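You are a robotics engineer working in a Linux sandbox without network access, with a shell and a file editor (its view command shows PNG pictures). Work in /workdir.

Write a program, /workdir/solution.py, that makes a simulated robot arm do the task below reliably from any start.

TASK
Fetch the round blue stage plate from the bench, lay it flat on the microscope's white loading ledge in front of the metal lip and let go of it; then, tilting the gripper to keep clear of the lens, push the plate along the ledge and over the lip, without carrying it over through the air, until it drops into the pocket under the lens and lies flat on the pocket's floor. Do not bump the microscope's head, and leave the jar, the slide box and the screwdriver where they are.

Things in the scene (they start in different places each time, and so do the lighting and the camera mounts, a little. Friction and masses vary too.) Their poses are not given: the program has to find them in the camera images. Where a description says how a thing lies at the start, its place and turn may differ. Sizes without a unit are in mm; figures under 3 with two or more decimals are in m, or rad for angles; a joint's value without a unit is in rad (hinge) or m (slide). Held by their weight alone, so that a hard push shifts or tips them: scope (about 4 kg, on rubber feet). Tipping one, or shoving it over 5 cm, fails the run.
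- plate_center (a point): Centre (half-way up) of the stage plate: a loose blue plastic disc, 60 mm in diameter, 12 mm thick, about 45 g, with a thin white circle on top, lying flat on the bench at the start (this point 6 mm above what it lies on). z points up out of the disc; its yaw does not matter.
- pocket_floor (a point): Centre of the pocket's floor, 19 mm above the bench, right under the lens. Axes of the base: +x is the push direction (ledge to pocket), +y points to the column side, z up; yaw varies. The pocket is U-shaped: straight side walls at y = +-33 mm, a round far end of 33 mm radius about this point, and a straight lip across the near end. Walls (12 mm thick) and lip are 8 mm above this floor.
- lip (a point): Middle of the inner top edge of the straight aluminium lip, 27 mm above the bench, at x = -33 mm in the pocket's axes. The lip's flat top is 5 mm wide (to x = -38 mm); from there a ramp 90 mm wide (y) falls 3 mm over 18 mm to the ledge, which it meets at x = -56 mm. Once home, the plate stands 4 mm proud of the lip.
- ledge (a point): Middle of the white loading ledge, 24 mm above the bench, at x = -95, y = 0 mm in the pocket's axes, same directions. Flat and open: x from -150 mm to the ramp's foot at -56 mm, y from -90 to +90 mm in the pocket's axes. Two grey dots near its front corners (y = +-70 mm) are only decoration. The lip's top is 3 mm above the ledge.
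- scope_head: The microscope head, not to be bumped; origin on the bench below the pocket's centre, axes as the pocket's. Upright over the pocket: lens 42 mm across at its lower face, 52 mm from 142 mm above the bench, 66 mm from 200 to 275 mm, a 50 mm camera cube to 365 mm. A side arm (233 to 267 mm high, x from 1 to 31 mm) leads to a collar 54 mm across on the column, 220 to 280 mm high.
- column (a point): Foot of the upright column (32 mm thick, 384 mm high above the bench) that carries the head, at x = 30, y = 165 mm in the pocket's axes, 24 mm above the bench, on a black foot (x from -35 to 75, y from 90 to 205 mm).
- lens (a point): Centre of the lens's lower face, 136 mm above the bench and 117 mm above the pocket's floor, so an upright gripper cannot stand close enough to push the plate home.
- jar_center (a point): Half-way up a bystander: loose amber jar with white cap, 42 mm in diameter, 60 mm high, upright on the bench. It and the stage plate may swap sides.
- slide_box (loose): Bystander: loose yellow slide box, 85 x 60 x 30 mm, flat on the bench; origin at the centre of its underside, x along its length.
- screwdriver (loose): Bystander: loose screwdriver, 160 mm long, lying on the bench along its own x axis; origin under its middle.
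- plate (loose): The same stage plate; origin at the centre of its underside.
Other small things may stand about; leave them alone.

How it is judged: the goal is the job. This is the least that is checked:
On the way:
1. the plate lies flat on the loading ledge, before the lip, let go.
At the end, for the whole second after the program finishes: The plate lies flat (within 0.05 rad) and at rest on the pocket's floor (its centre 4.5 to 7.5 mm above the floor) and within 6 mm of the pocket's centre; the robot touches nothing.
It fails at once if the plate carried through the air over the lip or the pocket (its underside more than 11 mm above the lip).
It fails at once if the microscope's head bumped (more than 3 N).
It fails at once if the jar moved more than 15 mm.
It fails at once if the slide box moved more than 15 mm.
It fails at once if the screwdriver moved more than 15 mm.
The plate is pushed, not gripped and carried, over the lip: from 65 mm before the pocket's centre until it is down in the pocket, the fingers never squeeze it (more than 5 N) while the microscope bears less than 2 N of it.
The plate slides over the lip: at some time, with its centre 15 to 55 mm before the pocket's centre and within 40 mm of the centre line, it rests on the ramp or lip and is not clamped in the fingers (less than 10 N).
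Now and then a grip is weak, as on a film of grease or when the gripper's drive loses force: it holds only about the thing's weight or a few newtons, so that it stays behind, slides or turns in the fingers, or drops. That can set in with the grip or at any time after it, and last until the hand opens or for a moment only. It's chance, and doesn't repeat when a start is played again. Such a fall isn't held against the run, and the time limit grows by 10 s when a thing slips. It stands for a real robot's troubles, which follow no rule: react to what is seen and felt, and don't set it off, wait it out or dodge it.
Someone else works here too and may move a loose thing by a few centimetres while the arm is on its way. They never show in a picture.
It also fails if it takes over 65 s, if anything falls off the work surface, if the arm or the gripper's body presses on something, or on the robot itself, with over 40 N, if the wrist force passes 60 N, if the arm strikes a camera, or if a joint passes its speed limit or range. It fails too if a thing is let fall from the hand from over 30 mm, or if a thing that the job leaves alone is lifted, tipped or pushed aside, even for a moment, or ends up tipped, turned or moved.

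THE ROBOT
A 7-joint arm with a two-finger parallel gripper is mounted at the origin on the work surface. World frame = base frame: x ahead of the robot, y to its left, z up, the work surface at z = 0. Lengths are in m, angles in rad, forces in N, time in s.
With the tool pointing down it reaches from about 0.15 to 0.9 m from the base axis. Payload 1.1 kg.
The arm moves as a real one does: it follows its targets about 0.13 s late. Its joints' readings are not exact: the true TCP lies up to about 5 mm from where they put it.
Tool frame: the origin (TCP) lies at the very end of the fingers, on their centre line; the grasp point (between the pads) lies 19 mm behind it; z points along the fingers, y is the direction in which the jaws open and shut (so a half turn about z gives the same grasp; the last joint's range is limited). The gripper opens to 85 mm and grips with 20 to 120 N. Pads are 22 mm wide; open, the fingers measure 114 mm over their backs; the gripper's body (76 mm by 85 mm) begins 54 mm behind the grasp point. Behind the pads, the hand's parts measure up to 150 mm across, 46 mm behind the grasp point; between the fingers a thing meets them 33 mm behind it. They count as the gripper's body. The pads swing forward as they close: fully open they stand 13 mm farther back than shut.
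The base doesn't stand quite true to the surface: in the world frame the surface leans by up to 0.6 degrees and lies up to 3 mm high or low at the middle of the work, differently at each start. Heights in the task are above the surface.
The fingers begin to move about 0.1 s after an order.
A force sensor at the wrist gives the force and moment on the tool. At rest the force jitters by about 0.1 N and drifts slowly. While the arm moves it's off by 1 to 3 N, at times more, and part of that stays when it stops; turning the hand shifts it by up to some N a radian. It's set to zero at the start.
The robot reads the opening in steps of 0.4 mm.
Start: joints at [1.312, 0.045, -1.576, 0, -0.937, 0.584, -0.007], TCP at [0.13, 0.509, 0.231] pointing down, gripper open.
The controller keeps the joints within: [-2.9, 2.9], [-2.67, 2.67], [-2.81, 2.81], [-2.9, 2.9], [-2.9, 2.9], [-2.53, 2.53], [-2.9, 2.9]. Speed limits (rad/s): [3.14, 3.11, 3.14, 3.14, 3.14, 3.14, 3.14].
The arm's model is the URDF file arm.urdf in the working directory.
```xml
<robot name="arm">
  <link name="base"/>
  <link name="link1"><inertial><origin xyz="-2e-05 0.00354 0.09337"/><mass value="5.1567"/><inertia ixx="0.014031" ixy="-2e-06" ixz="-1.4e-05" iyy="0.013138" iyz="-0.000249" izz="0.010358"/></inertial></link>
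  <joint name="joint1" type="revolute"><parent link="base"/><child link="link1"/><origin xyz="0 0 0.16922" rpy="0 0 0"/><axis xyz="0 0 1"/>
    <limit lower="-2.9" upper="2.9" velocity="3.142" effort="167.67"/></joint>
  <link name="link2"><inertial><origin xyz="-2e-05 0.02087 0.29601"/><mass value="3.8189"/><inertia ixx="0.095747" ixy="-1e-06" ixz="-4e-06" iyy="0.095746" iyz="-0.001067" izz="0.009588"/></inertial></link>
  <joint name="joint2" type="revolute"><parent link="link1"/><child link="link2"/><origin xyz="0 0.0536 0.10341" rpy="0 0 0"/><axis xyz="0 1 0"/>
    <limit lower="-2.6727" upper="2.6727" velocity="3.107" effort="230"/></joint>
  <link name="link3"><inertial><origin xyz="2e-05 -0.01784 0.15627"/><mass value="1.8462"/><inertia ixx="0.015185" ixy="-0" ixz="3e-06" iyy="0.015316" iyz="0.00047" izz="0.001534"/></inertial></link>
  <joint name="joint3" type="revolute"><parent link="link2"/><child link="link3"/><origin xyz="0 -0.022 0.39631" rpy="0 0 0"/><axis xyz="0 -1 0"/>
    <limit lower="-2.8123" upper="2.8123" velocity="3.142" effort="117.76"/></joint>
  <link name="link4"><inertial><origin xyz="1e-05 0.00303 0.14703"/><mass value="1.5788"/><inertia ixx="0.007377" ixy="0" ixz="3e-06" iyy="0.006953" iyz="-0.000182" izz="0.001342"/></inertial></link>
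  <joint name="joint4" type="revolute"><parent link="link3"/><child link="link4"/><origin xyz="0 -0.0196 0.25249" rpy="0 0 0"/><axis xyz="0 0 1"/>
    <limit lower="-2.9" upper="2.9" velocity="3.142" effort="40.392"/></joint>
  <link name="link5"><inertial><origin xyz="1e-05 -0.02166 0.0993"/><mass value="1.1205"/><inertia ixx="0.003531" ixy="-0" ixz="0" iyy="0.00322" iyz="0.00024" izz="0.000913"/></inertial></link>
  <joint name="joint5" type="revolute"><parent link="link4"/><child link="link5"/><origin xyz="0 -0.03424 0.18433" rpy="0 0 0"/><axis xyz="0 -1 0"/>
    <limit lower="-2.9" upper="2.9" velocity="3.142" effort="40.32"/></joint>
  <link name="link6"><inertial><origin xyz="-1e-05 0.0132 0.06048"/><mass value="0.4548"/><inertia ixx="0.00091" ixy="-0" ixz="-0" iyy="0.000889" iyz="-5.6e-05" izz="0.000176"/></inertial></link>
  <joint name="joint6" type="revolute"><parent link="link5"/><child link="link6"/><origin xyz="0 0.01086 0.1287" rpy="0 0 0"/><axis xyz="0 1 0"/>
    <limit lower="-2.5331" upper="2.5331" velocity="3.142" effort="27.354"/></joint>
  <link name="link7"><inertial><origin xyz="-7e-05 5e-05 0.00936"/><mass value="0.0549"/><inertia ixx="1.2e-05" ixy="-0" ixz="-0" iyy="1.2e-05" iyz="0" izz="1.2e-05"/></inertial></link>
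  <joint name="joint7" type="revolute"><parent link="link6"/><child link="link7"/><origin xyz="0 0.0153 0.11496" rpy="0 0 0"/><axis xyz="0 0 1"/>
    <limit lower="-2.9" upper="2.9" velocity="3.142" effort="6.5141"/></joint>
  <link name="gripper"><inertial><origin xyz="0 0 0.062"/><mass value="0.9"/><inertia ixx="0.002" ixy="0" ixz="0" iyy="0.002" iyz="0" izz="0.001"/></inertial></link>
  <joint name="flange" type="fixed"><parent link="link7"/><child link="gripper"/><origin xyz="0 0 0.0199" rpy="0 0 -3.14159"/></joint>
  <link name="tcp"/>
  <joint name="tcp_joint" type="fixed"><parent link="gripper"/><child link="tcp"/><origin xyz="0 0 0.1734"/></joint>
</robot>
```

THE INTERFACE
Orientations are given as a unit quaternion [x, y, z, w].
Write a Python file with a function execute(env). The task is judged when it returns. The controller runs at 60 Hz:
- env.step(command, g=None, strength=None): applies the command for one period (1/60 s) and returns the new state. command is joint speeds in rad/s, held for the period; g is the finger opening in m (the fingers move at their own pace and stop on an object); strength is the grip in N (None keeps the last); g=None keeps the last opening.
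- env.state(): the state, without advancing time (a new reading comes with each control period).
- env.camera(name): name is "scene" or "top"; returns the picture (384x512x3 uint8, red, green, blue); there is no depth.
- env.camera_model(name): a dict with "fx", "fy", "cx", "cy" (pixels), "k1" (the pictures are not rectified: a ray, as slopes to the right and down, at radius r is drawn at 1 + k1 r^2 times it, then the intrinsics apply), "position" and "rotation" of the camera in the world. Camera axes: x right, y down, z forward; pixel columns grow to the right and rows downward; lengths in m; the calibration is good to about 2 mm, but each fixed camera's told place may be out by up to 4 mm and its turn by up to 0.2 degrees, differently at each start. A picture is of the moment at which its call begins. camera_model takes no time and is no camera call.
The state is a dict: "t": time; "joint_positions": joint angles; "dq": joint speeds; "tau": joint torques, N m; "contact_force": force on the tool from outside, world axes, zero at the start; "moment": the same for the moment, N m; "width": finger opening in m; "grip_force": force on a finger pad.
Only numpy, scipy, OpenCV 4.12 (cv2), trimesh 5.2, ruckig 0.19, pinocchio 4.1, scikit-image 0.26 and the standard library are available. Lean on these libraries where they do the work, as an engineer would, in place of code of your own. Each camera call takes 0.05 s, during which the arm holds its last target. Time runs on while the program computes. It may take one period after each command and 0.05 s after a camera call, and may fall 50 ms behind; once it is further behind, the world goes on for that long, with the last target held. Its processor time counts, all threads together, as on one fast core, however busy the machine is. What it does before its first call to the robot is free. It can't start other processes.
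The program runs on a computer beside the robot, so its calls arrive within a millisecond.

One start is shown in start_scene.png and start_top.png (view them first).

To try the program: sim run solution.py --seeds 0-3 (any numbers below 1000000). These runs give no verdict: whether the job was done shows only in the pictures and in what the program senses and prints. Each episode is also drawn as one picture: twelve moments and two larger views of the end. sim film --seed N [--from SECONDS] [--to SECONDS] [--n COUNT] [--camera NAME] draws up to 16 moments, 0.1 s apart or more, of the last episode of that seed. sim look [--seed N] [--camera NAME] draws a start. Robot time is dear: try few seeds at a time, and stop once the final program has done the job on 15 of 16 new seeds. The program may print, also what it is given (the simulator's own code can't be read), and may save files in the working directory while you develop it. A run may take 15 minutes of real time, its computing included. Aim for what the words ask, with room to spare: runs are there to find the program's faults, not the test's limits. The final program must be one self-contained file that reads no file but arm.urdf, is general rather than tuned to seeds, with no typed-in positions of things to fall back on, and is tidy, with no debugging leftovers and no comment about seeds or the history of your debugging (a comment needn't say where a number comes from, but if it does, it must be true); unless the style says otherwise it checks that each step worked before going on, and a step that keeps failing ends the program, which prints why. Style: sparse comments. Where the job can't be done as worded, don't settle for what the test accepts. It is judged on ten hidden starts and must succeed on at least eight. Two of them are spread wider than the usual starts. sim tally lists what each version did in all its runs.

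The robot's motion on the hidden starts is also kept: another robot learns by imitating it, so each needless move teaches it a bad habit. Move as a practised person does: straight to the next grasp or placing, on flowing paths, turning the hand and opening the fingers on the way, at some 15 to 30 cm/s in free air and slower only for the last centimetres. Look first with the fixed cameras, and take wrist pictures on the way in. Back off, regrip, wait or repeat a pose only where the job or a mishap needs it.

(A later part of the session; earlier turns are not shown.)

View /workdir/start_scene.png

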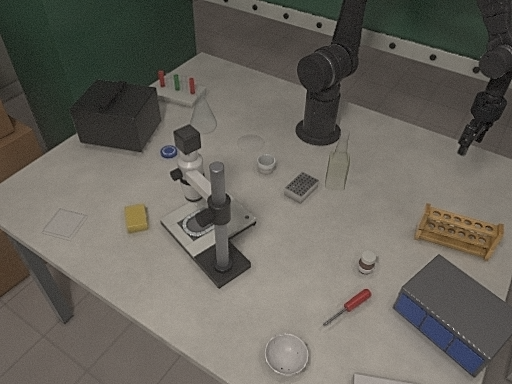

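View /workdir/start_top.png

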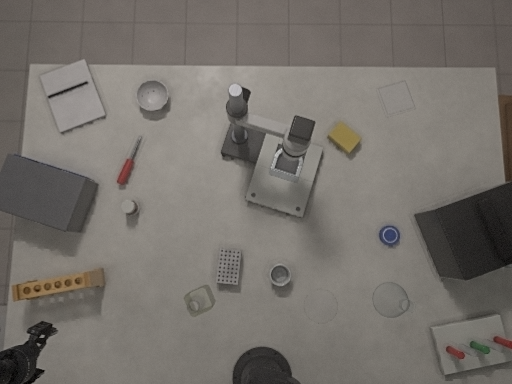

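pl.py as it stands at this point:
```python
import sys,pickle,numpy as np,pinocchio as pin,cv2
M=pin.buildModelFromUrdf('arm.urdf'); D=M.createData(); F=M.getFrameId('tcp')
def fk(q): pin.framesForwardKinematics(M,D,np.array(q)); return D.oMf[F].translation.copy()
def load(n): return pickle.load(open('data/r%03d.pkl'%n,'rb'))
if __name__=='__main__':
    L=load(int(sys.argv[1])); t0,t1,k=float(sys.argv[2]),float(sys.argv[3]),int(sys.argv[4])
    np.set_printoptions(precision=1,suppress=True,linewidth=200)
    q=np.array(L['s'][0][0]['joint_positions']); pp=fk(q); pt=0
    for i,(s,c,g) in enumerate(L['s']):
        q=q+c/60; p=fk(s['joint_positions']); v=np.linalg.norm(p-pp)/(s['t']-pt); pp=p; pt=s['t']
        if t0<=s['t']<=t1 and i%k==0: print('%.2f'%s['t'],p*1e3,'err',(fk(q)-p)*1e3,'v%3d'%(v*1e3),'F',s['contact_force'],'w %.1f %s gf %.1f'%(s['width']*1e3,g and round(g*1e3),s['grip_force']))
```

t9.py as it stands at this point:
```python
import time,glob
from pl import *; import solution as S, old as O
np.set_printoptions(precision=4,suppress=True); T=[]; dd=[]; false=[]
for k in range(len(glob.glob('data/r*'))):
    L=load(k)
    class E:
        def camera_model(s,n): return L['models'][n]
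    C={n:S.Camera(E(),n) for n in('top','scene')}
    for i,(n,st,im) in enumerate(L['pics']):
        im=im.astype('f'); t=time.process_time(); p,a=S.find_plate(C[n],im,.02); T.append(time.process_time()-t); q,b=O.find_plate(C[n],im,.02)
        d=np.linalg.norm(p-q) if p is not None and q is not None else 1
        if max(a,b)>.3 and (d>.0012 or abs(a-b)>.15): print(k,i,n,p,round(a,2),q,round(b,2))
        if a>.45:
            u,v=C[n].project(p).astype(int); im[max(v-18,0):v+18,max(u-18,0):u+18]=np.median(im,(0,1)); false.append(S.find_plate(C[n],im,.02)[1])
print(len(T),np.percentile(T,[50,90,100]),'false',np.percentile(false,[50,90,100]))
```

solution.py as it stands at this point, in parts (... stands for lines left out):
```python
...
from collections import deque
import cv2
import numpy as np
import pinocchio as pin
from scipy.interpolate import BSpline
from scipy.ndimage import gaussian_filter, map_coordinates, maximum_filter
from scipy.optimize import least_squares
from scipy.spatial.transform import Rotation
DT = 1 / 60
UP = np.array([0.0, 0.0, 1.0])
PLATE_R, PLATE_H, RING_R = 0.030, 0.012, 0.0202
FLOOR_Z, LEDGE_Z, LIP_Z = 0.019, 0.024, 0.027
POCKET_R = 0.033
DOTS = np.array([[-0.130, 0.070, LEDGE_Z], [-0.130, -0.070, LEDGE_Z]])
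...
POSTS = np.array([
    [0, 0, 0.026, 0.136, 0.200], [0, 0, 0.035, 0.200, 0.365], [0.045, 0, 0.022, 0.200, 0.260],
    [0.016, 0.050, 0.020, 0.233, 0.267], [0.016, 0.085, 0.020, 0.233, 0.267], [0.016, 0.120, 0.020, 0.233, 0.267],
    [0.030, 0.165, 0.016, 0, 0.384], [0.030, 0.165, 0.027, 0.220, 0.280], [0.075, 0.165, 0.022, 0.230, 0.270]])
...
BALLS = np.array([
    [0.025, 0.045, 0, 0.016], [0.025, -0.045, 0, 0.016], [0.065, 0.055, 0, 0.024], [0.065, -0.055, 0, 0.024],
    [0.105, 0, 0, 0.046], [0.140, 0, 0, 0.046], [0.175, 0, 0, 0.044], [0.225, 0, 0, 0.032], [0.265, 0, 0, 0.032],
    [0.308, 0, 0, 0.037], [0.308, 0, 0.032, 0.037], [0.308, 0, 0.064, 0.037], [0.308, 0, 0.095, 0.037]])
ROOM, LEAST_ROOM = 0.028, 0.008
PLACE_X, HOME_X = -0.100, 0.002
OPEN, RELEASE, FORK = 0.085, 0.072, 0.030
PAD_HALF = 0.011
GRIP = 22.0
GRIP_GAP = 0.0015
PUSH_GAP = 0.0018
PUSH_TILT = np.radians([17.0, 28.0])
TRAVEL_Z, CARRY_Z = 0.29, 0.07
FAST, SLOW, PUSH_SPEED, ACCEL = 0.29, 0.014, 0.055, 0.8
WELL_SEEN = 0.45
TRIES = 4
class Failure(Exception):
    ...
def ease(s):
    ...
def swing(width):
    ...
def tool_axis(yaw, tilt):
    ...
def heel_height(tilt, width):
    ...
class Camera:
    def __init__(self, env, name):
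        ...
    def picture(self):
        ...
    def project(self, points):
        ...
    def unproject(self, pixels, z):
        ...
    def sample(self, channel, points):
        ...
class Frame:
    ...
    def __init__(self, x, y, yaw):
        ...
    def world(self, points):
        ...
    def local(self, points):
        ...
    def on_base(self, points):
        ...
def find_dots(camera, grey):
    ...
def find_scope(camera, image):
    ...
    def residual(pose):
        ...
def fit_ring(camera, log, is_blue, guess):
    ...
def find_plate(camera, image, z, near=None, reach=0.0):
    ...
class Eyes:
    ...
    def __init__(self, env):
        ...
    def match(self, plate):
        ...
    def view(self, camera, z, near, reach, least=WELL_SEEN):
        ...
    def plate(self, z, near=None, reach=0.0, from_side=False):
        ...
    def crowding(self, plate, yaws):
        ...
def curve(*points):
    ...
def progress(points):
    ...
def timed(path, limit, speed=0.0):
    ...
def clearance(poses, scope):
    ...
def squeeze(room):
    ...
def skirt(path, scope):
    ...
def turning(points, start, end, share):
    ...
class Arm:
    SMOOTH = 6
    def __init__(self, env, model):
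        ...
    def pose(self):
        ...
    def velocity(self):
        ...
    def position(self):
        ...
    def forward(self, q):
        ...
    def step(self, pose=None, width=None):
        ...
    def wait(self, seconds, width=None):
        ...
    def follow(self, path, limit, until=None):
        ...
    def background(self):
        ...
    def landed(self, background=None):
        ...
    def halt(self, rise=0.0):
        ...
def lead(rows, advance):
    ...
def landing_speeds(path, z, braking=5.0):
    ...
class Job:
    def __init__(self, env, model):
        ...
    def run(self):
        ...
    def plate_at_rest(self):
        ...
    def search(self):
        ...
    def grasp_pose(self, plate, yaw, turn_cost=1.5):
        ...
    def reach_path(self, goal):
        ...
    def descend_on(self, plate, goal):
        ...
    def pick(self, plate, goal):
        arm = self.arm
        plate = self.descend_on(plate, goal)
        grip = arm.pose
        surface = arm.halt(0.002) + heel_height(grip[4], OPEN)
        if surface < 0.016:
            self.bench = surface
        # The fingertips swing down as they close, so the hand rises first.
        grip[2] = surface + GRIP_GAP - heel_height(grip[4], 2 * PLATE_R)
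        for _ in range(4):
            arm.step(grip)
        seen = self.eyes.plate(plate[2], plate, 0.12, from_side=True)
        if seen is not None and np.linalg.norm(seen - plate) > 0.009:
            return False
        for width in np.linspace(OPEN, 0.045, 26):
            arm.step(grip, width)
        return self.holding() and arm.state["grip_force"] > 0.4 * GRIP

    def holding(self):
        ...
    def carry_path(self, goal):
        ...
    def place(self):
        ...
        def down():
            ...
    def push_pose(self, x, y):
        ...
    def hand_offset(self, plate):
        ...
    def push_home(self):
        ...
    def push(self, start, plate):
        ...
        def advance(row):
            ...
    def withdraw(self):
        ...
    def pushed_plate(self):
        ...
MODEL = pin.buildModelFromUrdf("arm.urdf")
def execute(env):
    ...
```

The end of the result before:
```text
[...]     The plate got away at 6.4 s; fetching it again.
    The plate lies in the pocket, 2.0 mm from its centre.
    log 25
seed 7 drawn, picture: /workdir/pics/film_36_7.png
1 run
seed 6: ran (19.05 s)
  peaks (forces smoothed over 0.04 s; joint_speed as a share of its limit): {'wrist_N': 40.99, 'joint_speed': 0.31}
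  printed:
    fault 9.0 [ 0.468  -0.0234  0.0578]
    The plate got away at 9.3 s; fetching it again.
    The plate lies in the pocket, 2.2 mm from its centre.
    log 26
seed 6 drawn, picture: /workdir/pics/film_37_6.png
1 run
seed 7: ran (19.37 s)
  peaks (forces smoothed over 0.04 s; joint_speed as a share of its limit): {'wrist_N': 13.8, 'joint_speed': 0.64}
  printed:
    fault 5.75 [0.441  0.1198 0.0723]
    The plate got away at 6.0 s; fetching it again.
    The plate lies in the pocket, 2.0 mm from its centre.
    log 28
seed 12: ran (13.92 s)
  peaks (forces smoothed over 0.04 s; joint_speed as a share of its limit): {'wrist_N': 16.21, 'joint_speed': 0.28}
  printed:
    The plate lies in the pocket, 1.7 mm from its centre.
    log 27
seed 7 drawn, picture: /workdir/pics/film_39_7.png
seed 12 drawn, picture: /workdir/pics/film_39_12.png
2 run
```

```bash
cd /workdir; python pl.py 26 9.0 9.7 1; python -c "
from pl import *
L=load(26); F=np.array([np.linalg.norm(x[0]['contact_force']) for x in L['s']]); print(L['s'][F.argmax()][0]['t'],F.max())"
```

View /workdir/pics/film_39_7.png

```text
9.00 [468.  -23.4  57.8] err [ -2.8   0.3 -13.9] v 99 F [ 1.2 -0.1  1. ] w 59.0 None gf 24.1
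9.02 [467.8 -23.1  56.1] err [ -2.5   0.1 -13.3] v100 F [1.4 0.5 1.2] w 59.0 None gf 24.1
9.03 [467.5 -23.   54.5] err [ -2.3  -0.1 -12.7] v101 F [ 1.1 -1.1  0.8] w 59.0 None gf 24.1
9.05 [467.2 -22.9  52.8] err [ -2.   -0.1 -12. ] v101 F [ 0.7 -1.8  0.2] w 59.0 None gf 24.1
9.07 [467.  -22.9  51.2] err [ -1.7  -0.1 -11.3] v 97 F [ 1.1 -1.1  0.1] w 59.0 None gf 24.1
9.08 [466.7 -23.   49.6] err [ -1.5  -0.1 -10.5] v 96 F [ 1.2 -0.7 -0.1] w 59.0 None gf 24.1
9.10 [466.5 -23.   48.1] err [-1.2 -0.  -9.8] v 93 F [ 0.5 -1.  -0.4] w 59.0 None gf 24.1
9.12 [466.2 -23.   46.6] err [-1.  -0.  -9.1] v 88 F [ 0.1 -0.8 -0.3] w 60.5 None gf 0.0
9.13 [466.1 -23.   45.3] err [-0.8 -0.  -8.4] v 82 F [ 0.3 -1.5  0.5] w 62.3 None gf 0.0
9.15 [465.9 -23.1  44. ] err [-0.6  0.  -7.8] v 78 F [-0.1 -0.8  0.6] w 63.4 None gf 0.0
9.17 [465.8 -23.1  42.8] err [-0.6  0.  -7.2] v 71 F [ 0.3 -1.5  0.8] w 63.8 None gf 0.0
9.18 [465.7 -23.1  41.7] err [-0.5  0.1 -6.8] v 66 F [ 0.9 -2.1  0.6] w 63.8 None gf 0.0
9.20 [465.6 -23.1  40.7] err [-0.4  0.1 -6.3] v 60 F [ 0.6 -1.9  1. ] w 63.8 None gf 0.0
9.22 [465.6 -23.1  39.8] err [-0.4  0.1 -5.9] v 56 F [ 1.  -2.4 -0. ] w 62.7 None gf 0.0
9.23 [465.5 -23.1  38.9] err [-0.3  0.1 -5.5] v 52 F [ 0.6 -2.6 -0.2] w 60.5 None gf 0.0
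9.25 [465.6 -23.1  38.1] err [-0.4  0.1 -5.2] v 46 F [ 0.2 -2.  -0.2] w 58.2 None gf 0.0
9.27 [465.5 -23.1  37.3] err [-0.3  0.1 -4.9] v 46 F [ 0.7 -1.9 -0.2] w 55.7 None gf 0.3
9.28 [465.7 -23.2  37.1] err [-0.5  0.2 -5. ] v 20 F [-8.5 -1.7 39.8] w 53.4 None gf 20.7
9.30 [466.1 -23.5  37.1] err [-0.8  0.4  6. ] v 24 F [-7.9 -4.1 51.4] w 52.7 85 gf 25.0
9.32 [466.1 -23.6  37. ] err [-0.8  0.5  6. ] v  6 F [-11.3  -0.4  50.1] w 52.7 85 gf 24.9
9.33 [466.2 -23.6  37.1] err [-1.   0.6  6. ] v 11 F [-9.5 -0.3 45.4] w 52.7 85 gf 22.6
9.35 [466.4 -23.5  37.3] err [-1.2  0.5  5.8] v 13 F [-6.9  4.  41.5] w 52.3 85 gf 21.9
9.37 [466.9 -23.7  37.8] err [-1.7  0.6  5.3] v 45 F [-3.5  2.1 34.3] w 49.7 85 gf 16.9
9.38 [467.3 -23.7  38.4] err [-2.1  0.6  4.7] v 45 F [-3.1  0.6 27.4] w 47.5 85 gf 14.3
9.40 [467.6 -23.7  38.8] err [-2.3  0.7  4.3] v 27 F [ 1.2 -1.9  0.8] w 48.6 85 gf 0.2
9.42 [467.6 -23.7  39.2] err [-2.3  0.6  3.9] v 20 F [ 0.2 -1.2 -0.4] w 50.8 85 gf 0.0
9.43 [467.6 -23.7  39.5] err [-2.4  0.7  3.6] v 20 F [ 1.2 -1.2  0.7] w 53.1 85 gf 0.0
9.45 [467.4 -23.7  39.7] err [-2.2  0.6  3.4] v 14 F [ 0.8 -1.2  0.1] w 55.7 85 gf 0.0
9.47 [467.2 -23.7  39.8] err [-2.   0.6  3.2] v 16 F [ 0.6 -1.2  0.3] w 57.9 85 gf 0.0
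9.48 [466.9 -23.7  40. ] err [-1.7  0.6  3.1] v 16 F [ 1.1 -1.   0. ] w 60.5 85 gf 0.0
9.50 [466.6 -23.6  40. ] err [-1.4  0.6  3.1] v 20 F [ 0.6 -1.6 -0.2] w 62.7 85 gf 0.0
9.52 [466.3 -23.6  40.1] err [-1.1  0.6  3. ] v 19 F [ 0.4 -1.7 -0. ] w 65.3 85 gf 0.0
9.53 [465.9 -23.6  40.1] err [-0.7  0.6  3. ] v 22 F [ 0.4 -1.4  0.9] w 67.5 85 gf 0.0
9.55 [465.6 -23.6  40.1] err [-0.4  0.5  3. ] v 18 F [ 0.3 -1.1  0.1] w 69.7 85 gf 0.0
9.57 [465.3 -23.6  40.2] err [-0.1  0.5  2.9] v 15 F [ 0.9 -1.   0. ] w 72.3 85 gf 0.0
9.58 [465.1 -23.6  40.2] err [0.1 0.5 2.9] v 13 F [ 0.8 -1.2  0. ] w 74.6 85 gf 0.0
9.60 [465.  -23.6  40.3] err [0.2 0.5 2.8] v 10 F [ 0.8 -1.3  0.2] w 76.8 85 gf 0.0
9.62 [464.8 -23.5  40.3] err [0.4 0.5 2.8] v 10 F [ 0.8 -1.3  0.4] w 79.0 85 gf 0.0
9.63 [464.7 -23.6  40.5] err [0.5 0.5 2.6] v  8 F [ 0.7 -1.3  0. ] w 81.2 85 gf 0.0
9.65 [464.7 -23.5  40.6] err [0.6 0.5 2.5] v  7 F [ 0.8 -1.  -0. ] w 83.1 85 gf 0.0
9.67 [464.6 -23.5  40.6] err [0.6 0.5 2.5] v  7 F [ 1.1 -1.5  0.2] w 84.6 85 gf 0.0
9.68 [464.6 -23.5  40.8] err [0.6 0.5 2.3] v  7 F [ 0.7 -1.1  0.2] w 85.0 85 gf 0.0
9.70 [464.5 -23.5  40.8] err [0.7 0.5 2.2] v  7 F [ 0.8 -1.4 -0.1] w 85.0 85 gf 0.0
9.3 52.19798353334846
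```

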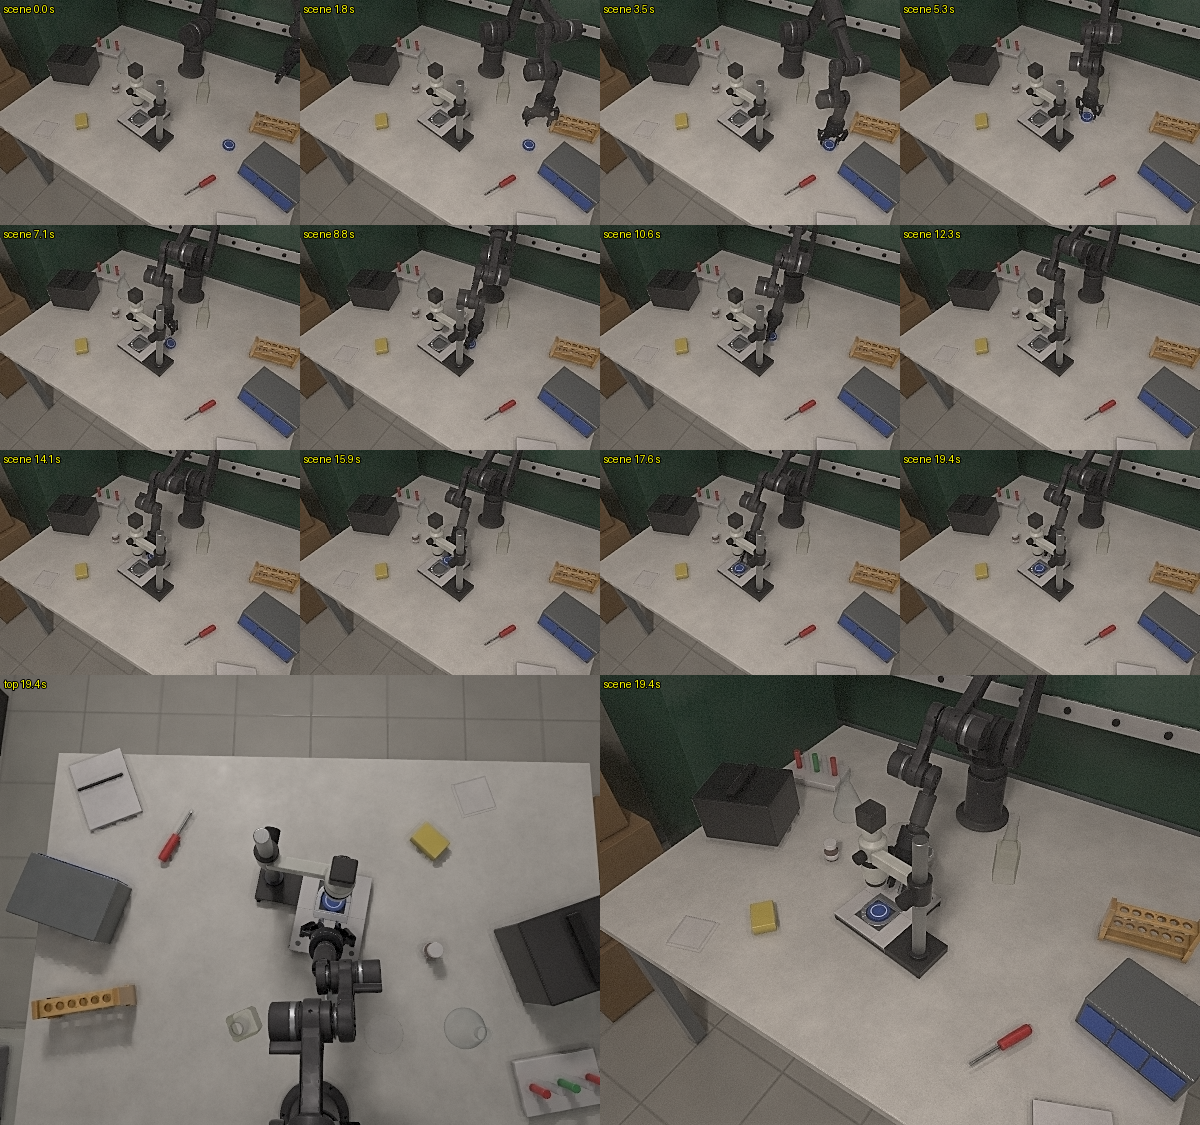

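```bash
cd /workdir; python - <<'E'
s=open('solution.py').read()
a='''        for width in np.linspace(OPEN, 0.045, 26):
            arm.step(grip, width)
        return self.holding() and arm.state["grip_force"] > 0.4 * GRIP
'''
assert a in s
s=s.replace(a,'''        for k, width in enumerate(np.r_[np.linspace(OPEN, 0.045, 26), np.full(12, 0.045)]):
            arm.step(grip, width)
            if k >= 25 and arm.state["grip_force"] > 0.4 * GRIP:
                return self.holding()
        return False
''')
open('solution.py','w').write(s)
E
cat solution.py; awk 'length>120' solution.py
```

```text
"""Fetch the stage plate, lay it on the microscope's ledge and push it into the pocket."""
from collections import deque

import cv2
import numpy as np
import pinocchio as pin
from scipy.interpolate import BSpline
from scipy.ndimage import gaussian_filter, map_coordinates, maximum_filter
from scipy.optimize import least_squares
from scipy.spatial.transform import Rotation

DT = 1 / 60
UP = np.array([0.0, 0.0, 1.0])

PLATE_R, PLATE_H, RING_R = 0.030, 0.012, 0.0202
FLOOR_Z, LEDGE_Z, LIP_Z = 0.019, 0.024, 0.027
POCKET_R = 0.033
DOTS = np.array([[-0.130, 0.070, LEDGE_Z], [-0.130, -0.070, LEDGE_Z]])
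# The microscope's upper parts as upright cylinders: x, y, radius, bottom, top.
POSTS = np.array([
    [0, 0, 0.026, 0.136, 0.200], [0, 0, 0.035, 0.200, 0.365], [0.045, 0, 0.022, 0.200, 0.260],
    [0.016, 0.050, 0.020, 0.233, 0.267], [0.016, 0.085, 0.020, 0.233, 0.267], [0.016, 0.120, 0.020, 0.233, 0.267],
    [0.030, 0.165, 0.016, 0, 0.384], [0.030, 0.165, 0.027, 0.220, 0.280], [0.075, 0.165, 0.022, 0.230, 0.270]])
# The hand and wrist as balls: way behind the TCP, along the jaws, along the wrist's motor, radius.
BALLS = np.array([
    [0.025, 0.045, 0, 0.016], [0.025, -0.045, 0, 0.016], [0.065, 0.055, 0, 0.024], [0.065, -0.055, 0, 0.024],
    [0.105, 0, 0, 0.046], [0.140, 0, 0, 0.046], [0.175, 0, 0, 0.044], [0.225, 0, 0, 0.032], [0.265, 0, 0, 0.032],
    [0.308, 0, 0, 0.037], [0.308, 0, 0.032, 0.037], [0.308, 0, 0.064, 0.037], [0.308, 0, 0.095, 0.037]])
ROOM, LEAST_ROOM = 0.028, 0.008
PLACE_X, HOME_X = -0.100, 0.002

OPEN, RELEASE, FORK = 0.085, 0.072, 0.030
PAD_HALF = 0.011
GRIP = 22.0
GRIP_GAP = 0.0015
PUSH_GAP = 0.0018
PUSH_TILT = np.radians([17.0, 28.0])

TRAVEL_Z, CARRY_Z = 0.29, 0.07
FAST, SLOW, PUSH_SPEED, ACCEL = 0.29, 0.014, 0.055, 0.8
WELL_SEEN = 0.45
TRIES = 4


class Failure(Exception):
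    pass


def ease(s):
    s = np.clip(s, 0, 1)
    return s * s * (3 - 2 * s)


def swing(width):
    """How far the fingertips stand back from the TCP at this opening."""
    link, offset = 0.057, 0.006
    return np.sqrt(link**2 - offset**2) - np.sqrt(link**2 - (width / 2 - offset) ** 2)


def tool_axis(yaw, tilt):
    return np.stack([np.cos(yaw) * np.sin(tilt), np.sin(yaw) * np.sin(tilt), -np.cos(tilt)], -1)


def heel_height(tilt, width):
    """Height of the fingertips' lowest corner over the TCP."""
    return swing(width) * np.cos(tilt) - PAD_HALF * np.sin(tilt)


# Vision

class Camera:
    def __init__(self, env, name):
        model = env.camera_model(name)
        self.env, self.name, self.k1 = env, name, model["k1"]
        self.focal = np.array([model["fx"], model["fy"]])
        self.centre = np.array([model["cx"], model["cy"]])
        self.position = np.array(model["position"], float)
        self.rotation = Rotation.from_quat(model["rotation"]).as_matrix()

    def picture(self):
        return self.env.camera(self.name).astype(np.float32)

    def project(self, points):
        v = (points - self.position) @ self.rotation
        u = v[..., :2] / v[..., 2:]
        return u * (1 + self.k1 * (u * u).sum(-1, keepdims=True)) * self.focal + self.centre

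    def unproject(self, pixels, z):
        u = drawn = (pixels - self.centre) / self.focal
        for _ in range(3):
            u = drawn / (1 + self.k1 * (u * u).sum(-1, keepdims=True))
        ray = np.concatenate([u, np.ones_like(u[..., :1])], -1) @ self.rotation.T
        return self.position + ray * (z - self.position[2]) / ray[..., 2:]

    def sample(self, channel, points):
        uv = self.project(points)
        return map_coordinates(channel, [uv[..., 1], uv[..., 0]], order=1, mode="nearest")


class Frame:
    """The pocket's axes, with the origin on the bench."""

    def __init__(self, x, y, yaw):
        self.origin, self.yaw = np.array([x, y, 0.0]), yaw
        self.axes = Rotation.from_euler("z", yaw).as_matrix().T

    def world(self, points):
        return self.origin + np.asarray(points) @ self.axes

    def local(self, points):
        return (points - self.origin) @ self.axes.T

    def on_base(self, points):
        x, y, _ = np.moveaxis(self.local(points), -1, 0)
        return (x < 0.075) & (y > -0.09) & (((x > -0.15) & (y < 0.09)) | ((x > -0.035) & (y < 0.205)))


def find_dots(camera, grey):
    log = np.log(grey + 5)
    blob = gaussian_filter(log, 3) - gaussian_filter(log, 1.2)
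    peaks = (blob == maximum_filter(blob, 5)) & (blob > 0.05)
    dv, du = np.mgrid[-4:5, -4:5]
    dots = []
    for v, u in np.argwhere(peaks[4:-4, 4:-4]) + 4:
        patch = grey[v - 4:v + 5, u - 4:u + 5]
        weight = np.maximum(0.95 * np.median(patch) - patch, 0) * (du**2 + dv**2 < 14)
        if patch[abs(np.hypot(du, dv) - 4) < 0.5].min() > 1.12 * patch[3:6, 3:6].mean() and weight.any():
            dots.append([u + np.average(du, weights=weight), v + np.average(dv, weights=weight)])
    return camera.unproject(np.reshape(dots, (-1, 2)), LEDGE_Z)


def find_scope(camera, image):
    """Pick the pair of dots that has the pocket and the foot beside it, then fit to their edges."""
    grey = image.mean(2)
    log = np.log(grey + 5)
    dots = find_dots(camera, grey)

    # Four edges, each as points on it and its normal from dark to light.
    along = np.linspace(0, 1, 8)
    edges = [((-0.027 + 0.022 * s, side * POCKET_R, LIP_Z), (0, side, 0)) for side in (1, -1) for s in along]
    edges += [((-POCKET_R, -0.025 + 0.05 * s, LIP_Z), (-1, 0, 0)) for s in along]
    edges += [((-0.028 + 0.04 * s, 0.090, LEDGE_Z), (0, -1, 0)) for s in along]
    points, normals = np.array(edges).transpose(1, 0, 2)
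    probes = np.array([points + 0.006 * normals, points - 0.006 * normals])
    expected = np.repeat([0.3, 0.3, 0.3, 0.7], len(along))

    best, pair = 0.6, None
    spacing = np.linalg.norm(dots[:, None] - dots, axis=2)
    for i, j in np.argwhere(abs(spacing - 0.14) < 0.004):
        across = dots[i] - dots[j]
        yaw = np.arctan2(-across[0], across[1])
        middle = (dots[i] + dots[j])[:2] / 2
        frame = Frame(*(middle - DOTS[0, 0] * np.array([np.cos(yaw), np.sin(yaw)])), yaw)
        light, dark = camera.sample(log, frame.world(probes))
        score = np.clip((light - dark) / expected, -1, 1).mean()
        if score > best:
            best, pair, scope = score, dots[[i, j]], frame
    if pair is None:
        raise Failure("the microscope is not to be seen")

    steps = np.linspace(-0.007, 0.007, 57)
    profiles = camera.sample(grey, scope.world(points[:, None] + steps[:, None] * normals[:, None]))
    slope = gaussian_filter(profiles, (0, 5), order=(0, 1), mode="nearest")
    seen = scope.world(points + steps[slope.argmax(1), None] * normals)

    def residual(pose):
        frame = Frame(*pose)
        on_edges = ((frame.local(seen) - points) * normals).sum(1)
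        return 1e3 * np.r_[on_edges, 3 * (frame.local(pair) - DOTS)[:, :2].ravel()]

    return Frame(*least_squares(residual, [*scope.origin[:2], scope.yaw], loss="soft_l1").x)


def fit_ring(camera, log, is_blue, guess):
    """Fit the plate's white circle, which may be partly hidden; gives the centre and the share seen."""
    angles = np.linspace(0, 2 * np.pi, 36, endpoint=False)
    spokes = np.c_[np.cos(angles), np.sin(angles), 0 * angles]
    probes = (RING_R + np.array([-0.0045, 0, 0.0045]))[:, None, None, None] * spokes + UP * PLATE_H / 2
    centre = guess
    for step, count in ((0.0022, 11), (0.0004, 5)):
        grid = centre + step * np.mgrid[-count:count + 1, -count:count + 1, :1].reshape(3, -1).T
        points = grid[:, None] + probes
        inner, ring, outer = camera.sample(log, points)
        ridge = np.clip(ring - np.maximum(inner, outer), 0, 0.5) * camera.sample(is_blue, points[1])
        k = np.sqrt(ridge).sum(1).argmax()
        centre = grid[k]
    return centre, np.mean(ridge[k] > 0.08)


def find_plate(camera, image, z, near=None, reach=0.0):
    """Centre of the plate, taken to be at height z, and the share of its circle that is seen."""
    plain = (image[..., 0] + image[..., 1]) / 2
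    blue, log = image[..., 2] - plain, np.log(plain + 5)
    smooth, around = cv2.GaussianBlur(blue, (0, 0), 2.5), cv2.blur(blue, (41, 41))
    spot = smooth - around
    peaks = np.argwhere((spot == cv2.dilate(spot, np.ones((15, 15)))) & (spot > 8) & (smooth > 5))
    guesses = camera.unproject(peaks[:, ::-1], z)
    order = [k for k in np.argsort(-spot[tuple(peaks.T)])
             if near is None or np.linalg.norm(guesses[k] - near) < reach]
    best = None, 0.0
    for k in order[:8]:
        peak = tuple(peaks[k])
        is_blue = np.clip((blue - around[peak]) / spot[peak] * 4 - 1, 0, 1)
        centre, share = fit_ring(camera, log, is_blue, guesses[k])
        if share > best[1]:
            best = centre, share
        if share > 0.7:
            break
    return best


class Eyes:
    """Both cameras; the scene camera's readings are shifted to agree with the top camera's."""

    def __init__(self, env):
        self.top, self.side = Camera(env, "top"), Camera(env, "scene")
        self.overview = self.top.picture()
        self.scope = find_scope(self.top, self.overview)
        self.start, share = find_plate(self.top, self.overview, PLATE_H / 2)
        if share < WELL_SEEN:
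            raise Failure("the plate is not to be seen")
        self.match(self.start)

    def match(self, plate):
        other, share = find_plate(self.side, self.side.picture(), plate[2], plate, 0.05)
        self.matched = share >= WELL_SEEN
        self.shifts = {self.top: 0.0, self.side: plate - other if self.matched else 0.0}

    def view(self, camera, z, near, reach, least=WELL_SEEN):
        centre, share = find_plate(camera, camera.picture(), z, near, reach)
        return centre + self.shifts[camera] if share >= least else None

    def plate(self, z, near=None, reach=0.0, from_side=False):
        for camera in (self.side, self.top) if from_side and self.matched else (self.top, self.side):
            centre = self.view(camera, z, near, reach)
            if centre is not None:
                return centre
        return None

    def crowding(self, plate, yaws):
        """For each turn of the open hand, how much it would crowd whatever stands around the plate."""
        if plate[2] > LEDGE_Z:
            return np.zeros(len(yaws))
        cells = np.mgrid[-40:41, -40:41].transpose(1, 2, 0) * 0.003
        points = np.dstack([cells + plate[:2], np.zeros(cells.shape[:2])])
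        colour = np.log(np.dstack([self.top.sample(self.overview[..., c], points) for c in range(3)]) + 5)
        colour -= np.percentile(colour, 60, axis=(0, 1))
        grey = colour.mean(2)
        edge = np.hypot(*np.gradient(gaussian_filter(grey, 0.7)))
        solid = np.maximum.reduce([ease((-grey - 0.15) / 0.5), ease((np.ptp(colour, axis=2) - 0.15) / 0.3),
                                   ease((edge - 0.02) / 0.06), self.scope.on_base(points)])
        solid[np.linalg.norm(points[..., :2] - self.start[:2], axis=2) < PLATE_R + 0.015] = 0
        cells, solid = cells[solid > 0.05], solid[solid > 0.05]
        costs = []
        for c, s in zip(np.cos(yaws), np.sin(yaws)):
            outside = np.maximum(abs(cells @ [[c, -s], [s, c]]) - [0.022, 0.075], 0)
            costs.append(solid @ np.maximum(1 - np.linalg.norm(outside, axis=1) / 0.028, 0) ** 2)
        return np.array(costs)


# Motion. A pose is [x, y, z, yaw, tilt]; the jaws open across the yaw and the fingers tilt along it.

def curve(*points):
    points = np.array(points, float)
    degree = min(len(points) - 1, 2)
    knots = np.r_[[0] * degree, np.linspace(0, 1, len(points) - degree + 1), [1] * degree]
    return BSpline(knots, points, degree)(np.linspace(0, 1, 400))


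def progress(points):
    length = np.r_[0, np.cumsum(np.linalg.norm(np.diff(points, axis=0), axis=1))]
    return length / max(length[-1], 1e-9)


def timed(path, limit, speed=0.0):
    """Sample a path once a period, within speed and acceleration limits, ending at rest."""
    steps = np.diff(path[:, :5], axis=0) * [1, 1, 1, 0.18, 0.25]
    ds = np.maximum(np.linalg.norm(steps, axis=1), 1e-9)
    bend = np.linalg.norm(np.diff(steps / ds[:, None], axis=0), axis=1) / ds[1:]
    v = np.minimum(limit, np.sqrt(ACCEL / np.r_[1e-6, bend + 1e-6, 1e-6]))
    v[0], v[-1] = speed, 0.0
    s = 2 * ACCEL * np.r_[0, np.cumsum(ds)]
    v2 = np.minimum.accumulate(v**2 - s) + s
    v = np.sqrt(np.maximum(np.minimum.accumulate((v2 + s)[::-1])[::-1] - s, 0))
    t = np.r_[0, np.cumsum(2 * ds / np.maximum(v[1:] + v[:-1], 1e-6))]
    ticks = np.arange(DT, t[-1] + DT, DT)
    return np.column_stack([np.interp(ticks, t, column) for column in path.T])


def clearance(poses, scope):
    """Least distance from the hand and wrist to the microscope's upper parts, for each pose."""
    yaw = poses[:, 3]
    axis = tool_axis(yaw, poses[:, 4])
    jaws = np.c_[-np.sin(yaw), np.cos(yaw), 0 * yaw]
    wrist = (poses[:, :3] - BALLS[-1, 0] * axis) * [1, 1, 0]
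    forearm = wrist / np.linalg.norm(wrist, axis=1, keepdims=True) - 0.5 * UP
    motor = np.cross(axis, forearm)
    motor /= np.linalg.norm(motor, axis=1, keepdims=True)
    balls = scope.local(poses[:, None, :3] + BALLS[:, :3] @ np.stack([-axis, jaws, motor], 1))[:, :, None]
    aside = np.linalg.norm(balls[..., :2] - POSTS[:, :2], axis=-1) - POSTS[:, 2]
    over = np.maximum(POSTS[:, 3] - balls[..., 2], balls[..., 2] - POSTS[:, 4])
    distance = np.hypot(np.maximum(aside, 0), np.maximum(over, 0)) + np.minimum(np.maximum(aside, over), 0)
    return (distance - BALLS[:, 3:]).min((1, 2))


def squeeze(room):
    return (np.maximum(ROOM - room, 0) / 0.004) ** 2


def skirt(path, scope):
    """Bow a path away from the microscope as far as the hand and wrist need."""
    bow = np.sin(np.pi * progress(path[:, :2]))[:, None] * np.r_[-scope.axes[0], 0, 0]
    depths = np.arange(0, 0.13, 0.01)
    room = np.array([clearance((path + depth * bow)[::10], scope) for depth in depths])
    best = np.argmin(squeeze(room).max(1) + depths / 0.02)
    if room[best].min() < LEAST_ROOM:
        raise Failure("there is no way past the microscope")
    return path + depths[best] * bow


def turning(points, start, end, share):
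    """Add yaw and tilt to a path, so that they are done within this share of its way across."""
    return np.c_[points, start[3:] + (end[3:] - start[3:]) * ease(progress(points[:, :2]) / share)[:, None]]


class Arm:
    SMOOTH = 6

    def __init__(self, env, model):
        self.env, self.model, self.data = env, model, model.createData()
        self.tcp = model.getFrameId("tcp")
        self.state = env.state()
        self.q = np.array(self.state["joint_positions"])
        self.posture = self.q.copy()
        tool = self.forward(self.q)
        self.forces = deque([np.array(self.state["contact_force"])] * 24, 24)
        pose = np.r_[tool.translation, np.arctan2(tool.rotation[1, 0], tool.rotation[0, 0]), 0.0]
        self.recent = deque([pose] * self.SMOOTH, self.SMOOTH)

    @property
    def pose(self):
        return self.recent[-1].copy()
< truncated lines 343-365 >
...e spare joint freedom goes to keeping the wrist's bend.
            bend = np.array([0, 0, 0, 0, 1.0, 1.0, 0])
            q += np.linalg.solve(np.vstack([jacobian, bend]), np.r_[error, bend @ (self.posture - q)])
        speeds = (q - self.q) / DT
        speeds /= max(1, abs(speeds).max() / 2.5)
        self.q += speeds * DT
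        self.state = self.env.step(speeds, width, GRIP)
        self.forces.append(np.array(self.state["contact_force"]))

    def wait(self, seconds, width=None):
        for _ in range(round(seconds / DT)):
            self.step(width=width)

    def follow(self, path, limit, until=None):
        """Run along a path (a sixth column is the opening); True if `until` cut it short."""
        for row in timed(path, limit):
            self.step(row[:5], row[5] if len(row) > 5 else None)
            if until and until():
                return True
        return False

    def background(self):
        return np.median(np.array(self.forces)[:-4], axis=0)

    def landed(self, background=None):
        force = self.forces[-1] - (self.background() if background is None else background)
        return self.velocity[2] < 0 and force[2] > 3 + 30 * np.linalg.norm(self.velocity)

    def halt(self, rise=0.0):
        """Stop pressing down at once; gives the height of the touch."""
        z = self.position[2]
        self.recent.extend([np.r_[pose[:2], z + rise, pose[3:]] for pose in self.recent])
        return z


def lead(rows, advance):
    """Get ahead by the three periods for which a picture holds the arm's target."""
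    if len(rows) > 12:
        for _ in range(3):
            rows.popleft()
            advance(rows.popleft())


def landing_speeds(path, z, braking=5.0):
    """Fast in free air, slow from height z on the way down."""
    limit = np.clip(SLOW + braking * (path[:, 2] - z), SLOW, FAST)
    limit[:path[:, 2].argmax()] = FAST
    return limit


# The job

class Job:
    def __init__(self, env, model):
        self.eyes = Eyes(env)
        self.arm = Arm(env, model)
        self.scope = self.eyes.scope
        self.bench, self.ledge = 0.0, LEDGE_Z
        self.shift = np.zeros(3)

    def run(self):
        plate = self.eyes.start
        goal = self.grasp_pose(plate, self.arm.pose[3], 0.7)
        for tries_left in reversed(range(TRIES)):
            if self.pick(plate, goal) and self.place() and self.push_home():
                return
            if tries_left:
                print(f"The plate got away at {self.arm.state['t']:.1f} s; fetching it again.")
                plate = self.search()
                goal = self.grasp_pose(plate, self.arm.pose[3])
        raise Failure(f"the plate got away {TRIES} times")

    def plate_at_rest(self):
        last = None
        for _ in range(15):
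            plate = self.eyes.plate(PLATE_H / 2)
            if plate is not None and self.scope.on_base(plate):
                plate = self.eyes.plate(LEDGE_Z + PLATE_H / 2)
            if last is not None and plate is not None and np.linalg.norm(plate - last) < 0.002:
                self.eyes.match(plate)
                return plate
            if last is None and plate is None:
                return None
            last = plate
            self.arm.wait(0.05)
        return None

    def search(self):
        """Open the hand and find the plate, drawing the hand out of the view if need be."""
        arm = self.arm
        arm.wait(0.45, OPEN)
        plate = self.plate_at_rest()
        if plate is None and self.scope.on_base(arm.pose[:3]):
            away = np.r_[arm.pose[:2] - 0.04 * self.scope.axes[0, :2], 0.11, arm.pose[3], PUSH_TILT[1]]
            arm.follow(curve(arm.pose, np.r_[arm.pose[:2], 0.1, arm.pose[3:]], away), FAST)
            arm.wait(0.15)
            plate = self.plate_at_rest()
        if plate is None:
            bearing = np.arctan2(arm.pose[1], arm.pose[0])
            bearing += 0.7 if bearing < 0.3 else -0.7
            away = np.array([0.3 * np.cos(bearing), 0.3 * np.sin(bearing), TRAVEL_Z, bearing, 0.0])
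            above = np.r_[arm.pose[:2], TRAVEL_Z]
            points = curve(arm.pose[:3], above - 0.06 * UP, above, away[:3])
            arm.follow(skirt(turning(points, arm.pose, away, 1), self.scope), FAST)
            arm.wait(0.15)
            plate = self.plate_at_rest()
        if plate is None:
            raise Failure("the plate is not to be seen lying face up")
        return plate

    def grasp_pose(self, plate, yaw, turn_cost=1.5):
        """The pose, coming from this yaw, in which the open fingers meet the surface on both sides of the plate."""
        yaws = self.scope.yaw + np.radians(np.arange(-100, 101, 5))
        yaws = yaws[abs(yaws - np.arctan2(plate[1], plate[0])) < 2.55]
        costs = self.eyes.crowding(plate, yaws) + abs(yaws - self.scope.yaw) + turn_cost * abs(yaws - yaw)
        index, tilts = (a.ravel() for a in np.meshgrid(range(len(yaws)), np.radians([0, 4, 8, 12, 16])))
        yaws, costs = yaws[index], costs[index]
        xy = plate[:2] + (swing(2 * PLATE_R) + 0.005) * tool_axis(yaws, tilts)[:, :2]
        poses = np.c_[xy, plate[2] - PLATE_H / 2 - heel_height(tilts, OPEN), yaws, tilts]
        placing = poses.copy()
        placing[:, :4] = np.r_[self.scope.world([PLACE_X, 0, 0.04]), self.scope.yaw]
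        room = np.min([clearance(p, self.scope) for p in (poses, poses + [0, 0, 0.06, 0, 0], placing)], axis=0)
        best = np.argmin(costs + 5 * tilts + squeeze(room))
        if room[best] < LEAST_ROOM:
            raise Failure("the plate lies too close to the microscope to be grasped")
        return poses[best]

    def reach_path(self, goal):
        start = self.arm.pose
        offset = goal[:2] - start[:2]
        distance = np.linalg.norm(offset)
        if distance > 0.5:
            via = [np.r_[start[:2] + s * offset, TRAVEL_Z] for s in (0.25, 0.7)] + [goal[:3] + 0.22 * UP]
        elif distance > 0.008:
            high = max(start[2], goal[2] + np.clip(0.03 + distance, 0.04, CARRY_Z + 0.01))
            via = [np.r_[start[:2], high]] if high > start[2] else []
            via.append(np.r_[goal[:2], high])
        else:
            via = []
        last = np.r_[goal[:2], min(goal[2] + 0.03, (via[-1] if via else start)[2])]
        points = curve(start[:3], *via, last, np.r_[goal[:2], -heel_height(goal[4], OPEN) - 0.014])
        return skirt(turning(points, start, goal, 0.95), self.scope)

    def descend_on(self, plate, goal):
        """Bring the open fingers down around the plate, looking on the way in case it is moved."""
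        arm = self.arm
        path = self.reach_path(goal)
        rows = deque(timed(path, landing_speeds(path, goal[2] + 0.008)))
        looks = [d for d in (0.19, 0.085) if d < np.linalg.norm((arm.pose - goal)[:3])]
        while not (arm.pose[2] < goal[2] + 0.04 and arm.landed()):
            if not rows:
                raise Failure("nothing was felt under the fingers")
            arm.step(rows.popleft(), OPEN)
            if looks and np.linalg.norm((arm.pose - goal)[:3]) < looks[0]:
                looks.pop(0)
                speed = np.linalg.norm(arm.velocity)
                lead(rows, arm.step)
                seen = self.eyes.plate(plate[2], plate, 0.12, from_side=True)
                if seen is not None and np.linalg.norm(seen - plate) > 0.005:
                    plate, old, goal = seen, goal, self.grasp_pose(seen, goal[3])
                    path = np.array([arm.pose, *rows])
                    way = (path[0, 2] - path[:, 2]) / max(path[0, 2] - goal[2] - 0.03, 0.01)
                    path += ease(way)[:, None] * (goal - old)
                    rows = deque(timed(path, landing_speeds(path, goal[2] + 0.008), speed))
        return plate

    def pick(self, plate, goal):
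        arm = self.arm
        plate = self.descend_on(plate, goal)
        grip = arm.pose
        surface = arm.halt(0.002) + heel_height(grip[4], OPEN)
        if surface < 0.016:
            self.bench = surface
        # The fingertips swing down as they close, so the hand rises first.
        grip[2] = surface + GRIP_GAP - heel_height(grip[4], 2 * PLATE_R)
        for _ in range(4):
            arm.step(grip)
        seen = self.eyes.plate(plate[2], plate, 0.12, from_side=True)
        if seen is not None and np.linalg.norm(seen - plate) > 0.009:
            return False
        for k, width in enumerate(np.r_[np.linspace(OPEN, 0.045, 26), np.full(12, 0.045)]):
            arm.step(grip, width)
            if k >= 25 and arm.state["grip_force"] > 0.4 * GRIP:
                return self.holding()
        return False

    def holding(self):
        return abs(self.arm.state["width"] - 2 * PLATE_R) < 0.006

    def carry_path(self, goal):
        """Up, across to the ledge from its side so as to pass behind the ramp, and down."""
        start, scope = self.arm.pose, self.scope
        x, y, _ = scope.local(start[:3])
        x, y = min((x + PLACE_X) / 2, PLACE_X), y * np.interp(x, [-0.05, 0.1], [0.5, 0.95])
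        high = max(start[2] + 0.02, goal[2] + min(CARRY_Z - LEDGE_Z, 0.02 + abs(y)))
        points = curve(start[:3], np.r_[start[:2], high], scope.world([x, y, high]),
                       np.r_[goal[:2], high], goal[:3] + 0.012 * UP, goal[:3] - 0.016 * UP)
        return skirt(turning(points, start, goal, 0.85), scope)

    def place(self):
        arm, scope = self.arm, self.scope
        tilt = arm.pose[4]
        level = 0.7 * self.bench + LEDGE_Z + GRIP_GAP - heel_height(tilt, 2 * PLATE_R)
        goal = np.r_[scope.world([PLACE_X, 0, level]), scope.yaw, tilt]
        path = self.carry_path(goal)

        def down():
            return np.linalg.norm((arm.pose - goal)[:3]) < 0.03 and arm.landed()

        limit = landing_speeds(path, level + 0.005, 3.5)
        stopped = arm.follow(path, limit, lambda: not self.holding() or down())
        if not self.holding():
            if arm.velocity[2] < 0 and arm.pose[2] < level + 0.03:
                arm.halt(0.006)
            return False
        if not stopped:
            raise Failure("no ledge was felt under the plate")

        # The plate may have slid in the grip, so the opening fingers follow on to the ledge for its true height.
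        background = arm.background()
        arm.halt()
        arm.wait(0.07, RELEASE)
        path = curve(arm.pose, np.r_[goal[:2], level - 0.02, goal[3:]])
        if not arm.follow(path, SLOW, lambda: arm.state["width"] > RELEASE - 0.002 and arm.landed(background)):
            raise Failure("no ledge was felt under the fingers")
        self.ledge = arm.halt(0.002) + heel_height(tilt, RELEASE)
        return True

    def push_pose(self, x, y):
        """The pose in which both fingertips touch the back of a plate centred at x, y."""
        tilt = np.interp(x, [PLACE_X, -0.020], PUSH_TILT)
        front = x - np.sqrt(PLATE_R**2 - (FORK / 2) ** 2)
        heel = self.ledge + PUSH_GAP + (LIP_Z - LEDGE_Z - 0.001) * ease((x + 0.055) / 0.045)
        tcp = [front - PAD_HALF * np.cos(tilt) + swing(FORK) * np.sin(tilt), y, heel - heel_height(tilt, FORK)]
        return np.r_[self.scope.world(tcp + self.shift), self.scope.yaw, tilt]

    def hand_offset(self, plate):
        """Where the joints put the hand, against where it must be to touch the plate that is seen."""
        return (self.arm.position - self.push_pose(*plate[:2])[:3]) @ self.scope.axes.T * [1, 1, 0]

    def push_home(self):
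        arm, scope, eyes = self.arm, self.scope, self.eyes
        self.shift = np.zeros(3)
        start = PLACE_X - 0.014
        path = curve(arm.pose, self.push_pose(start, 0))
        arm.follow(np.c_[path, np.interp(progress(path), [0.55, 1], [RELEASE, FORK])], 0.15)
        plate = eyes.plate(LEDGE_Z + PLATE_H / 2, scope.world([PLACE_X, 0, LEDGE_Z]), 0.05)
        if plate is None:
            return False
        plate = scope.local(plate)
        if abs(plate[0] - PLACE_X) > 0.02 or abs(plate[1]) > 0.02:
            return False
        self.shift[1] = -plate[1]
        for _ in range(TRIES):
            self.push(start, plate)
            self.withdraw()
            plate = self.pushed_plate()
            if plate[0] > -0.0035 and np.linalg.norm(plate[:2]) < 0.005:
                print(f"The plate lies in the pocket, {1e3 * np.linalg.norm(plate[:2]):.1f} mm from its centre.")
                return True
            if abs(plate[1]) > 0.02:
                return False
            print("The plate is not home yet; pushing again.")
            start = plate[0] - 0.012
            behind = self.push_pose(start, plate[1])
            arm.follow(curve(arm.pose, np.r_[behind[:2], arm.pose[2], behind[3:]], behind), 0.08)
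        raise Failure("the plate would not drop into the pocket")

    def push(self, start, plate):
        """Push with the parted fingertips, which centre the plate, steering it by the top camera."""
        arm = self.arm
        xs = np.linspace(start, HOME_X, 200)
        ys = plate[1] * (1 - ease((xs - plate[0]) / min(0.03, max(-0.5 * plate[0], 0.003))))
        limit = np.interp(xs, [-0.02, -0.005], [PUSH_SPEED, 0.03])
        rows = deque(timed(np.c_[xs, ys, np.zeros((len(xs), 3))], limit)[:, :2])
        looks = [x for x in (-0.068, -0.038) if x > plate[0] + 0.015]
        background, wanted = arm.background(), self.shift.copy()

        def advance(row):
            self.shift += np.clip(0.15 * (wanted - self.shift), -0.0004, 0.0004)
            if arm.forces[-1][2] - background[2] > 3.5:
                self.ledge += 0.0002
            arm.step(self.push_pose(*row))

        while rows:
            row = rows.popleft()
            advance(row)
            if (background - arm.forces[-1]) @ self.scope.axes[0] > 8:
                return
            if looks and row[0] > looks[0]:
                looks.pop(0)
                lead(rows, advance)
                near = self.scope.world([*row, LIP_Z])
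                seen = self.eyes.view(self.eyes.top, LEDGE_Z + PLATE_H / 2 + 0.001, near, 0.06)
                if seen is not None:
                    offset = self.hand_offset(self.scope.local(seen))
                    if np.linalg.norm(offset) > 0.014:
                        return
                    wanted[:] = self.shift + offset
        arm.wait(0.15)

    def withdraw(self):
        arm = self.arm
        arm.follow(curve(arm.pose, arm.pose + np.r_[-0.035 * self.scope.axes[0] + 0.025 * UP, 0, 0]), 0.15)
        arm.wait(0.1)

    def pushed_plate(self):
        z, near = FLOOR_Z + PLATE_H / 2, self.scope.origin
        plate = self.eyes.view(self.eyes.top, z, near, 0.05, least=0.2)
        if plate is None:
            plate = self.eyes.plate(z, near, 0.17)
        if plate is None:
            raise Failure("the plate is not to be seen after the push")
        return self.scope.local(plate)


MODEL = pin.buildModelFromUrdf("arm.urdf")


def execute(env):
    try:
        Job(env, MODEL).run()
    except Failure as failure:
        print("Stopped:", failure)
```

```bash
cd /workdir; cp solution.py old.py; python - <<'E'
s=open('solution.py').read()
def sub(a,b):
    global s
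    assert a in s,a
    s=s.replace(a,b)
sub('''        if share < WELL_SEEN:
            raise Failure("the plate is not to be seen")''','''        if share < WELL_SEEN:
            self.start, share = find_plate(self.side, self.side.picture(), PLATE_H / 2)
        if share < WELL_SEEN:
            raise Failure("the plate is not to be seen")''')
sub("(smooth > 5)","(smooth > 2)"); sub("best, pair = 0.6, None","best, pair = 0.45, None"); sub('"soft_l1"','"cauchy"'); sub("WELL_SEEN = 0.45","WELL_SEEN = 0.43")
sub("balls: way behind","balls: distance behind")
sub('''    def on_base(self, points):
''','''    def on_base(self, points):
        """Whether points lie over the microscope's stage or foot."""
''')
sub("def squeeze(room)","def tightness(room)"); s=s.replace("squeeze(room)","tightness(room)")
open('solution.py','w').write(s)
E
python t9.py; python - <<'E'
import glob
from pl import *; import solution as S, old as O
d=[]
for k in range(29):
    L=load(k)
    class E:
        def camera_model(s,n): return L['models'][n]
    c=S.Camera(E(),'top'); im=L['pics'][0][2].astype('f'); d.append(np.linalg.norm(S.find_scope(c,im).origin-O.find_scope(c,im).origin))
print(max(d))
E
sim run solution.py --seeds 100-107 | grep -v drawn
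```

```text
372 [0.009  0.0227 0.0396] false [0.0694 0.25   0.3056]
0.0006143496527762267
seed 100: ran (14.68 s)
  peaks (forces smoothed over 0.04 s; joint_speed as a share of its limit): {'wrist_N': 13.06, 'joint_speed': 0.38}
  printed:
    The plate lies in the pocket, 1.3 mm from its centre.
seed 101: ran (13.95 s)
  peaks (forces smoothed over 0.04 s; joint_speed as a share of its limit): {'wrist_N': 12.54, 'joint_speed': 0.26}
  printed:
    The plate lies in the pocket, 1.9 mm from its centre.
seed 102: ran (13.35 s)
  peaks (forces smoothed over 0.04 s; joint_speed as a share of its limit): {'wrist_N': 15.83, 'joint_speed': 0.27}; upsets: ['plate was moved 26 mm at 1.7 s']
  printed:
    The plate lies in the pocket, 1.5 mm from its centre.
seed 103: ran (22.68 s)
  peaks (forces smoothed over 0.04 s; joint_speed as a share of its limit): {'wrist_N': 13.58, 'joint_speed': 0.36}; upsets: ['plate was moved 18 mm at 3.5 s']
  printed:
    The plate got away at 11.7 s; fetching it again.
    The plate lies in the pocket, 1.9 mm from its centre.
seed 104: ran (16.13 s)
  peaks (forces smoothed over 0.04 s; joint_speed as a share of its limit): {'wrist_N': 14.01, 'joint_speed': 0.25}
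  printed:
    The plate lies in the pocket, 1.6 mm from its centre.
seed 105: ran (13.23 s)
  peaks (forces smoothed over 0.04 s; joint_speed as a share of its limit): {'wrist_N': 15.62, 'joint_speed': 0.21}; upsets: ['plate was moved 29 mm at 2.0 s']
  printed:
    The plate lies in the pocket, 1.1 mm from its centre.
seed 106: ran (15.38 s)
  peaks (forces smoothed over 0.04 s; joint_speed as a share of its limit): {'wrist_N': 15.85, 'joint_speed': 0.32}
  printed:
    The plate lies in the pocket, 0.3 mm from its centre.
seed 107: ran (13.8 s)
  peaks (forces smoothed over 0.04 s; joint_speed as a share of its limit): {'wrist_N': 13.45, 'joint_speed': 0.21}
  printed:
    The plate lies in the pocket, 1.9 mm from its centre.
8 run
```

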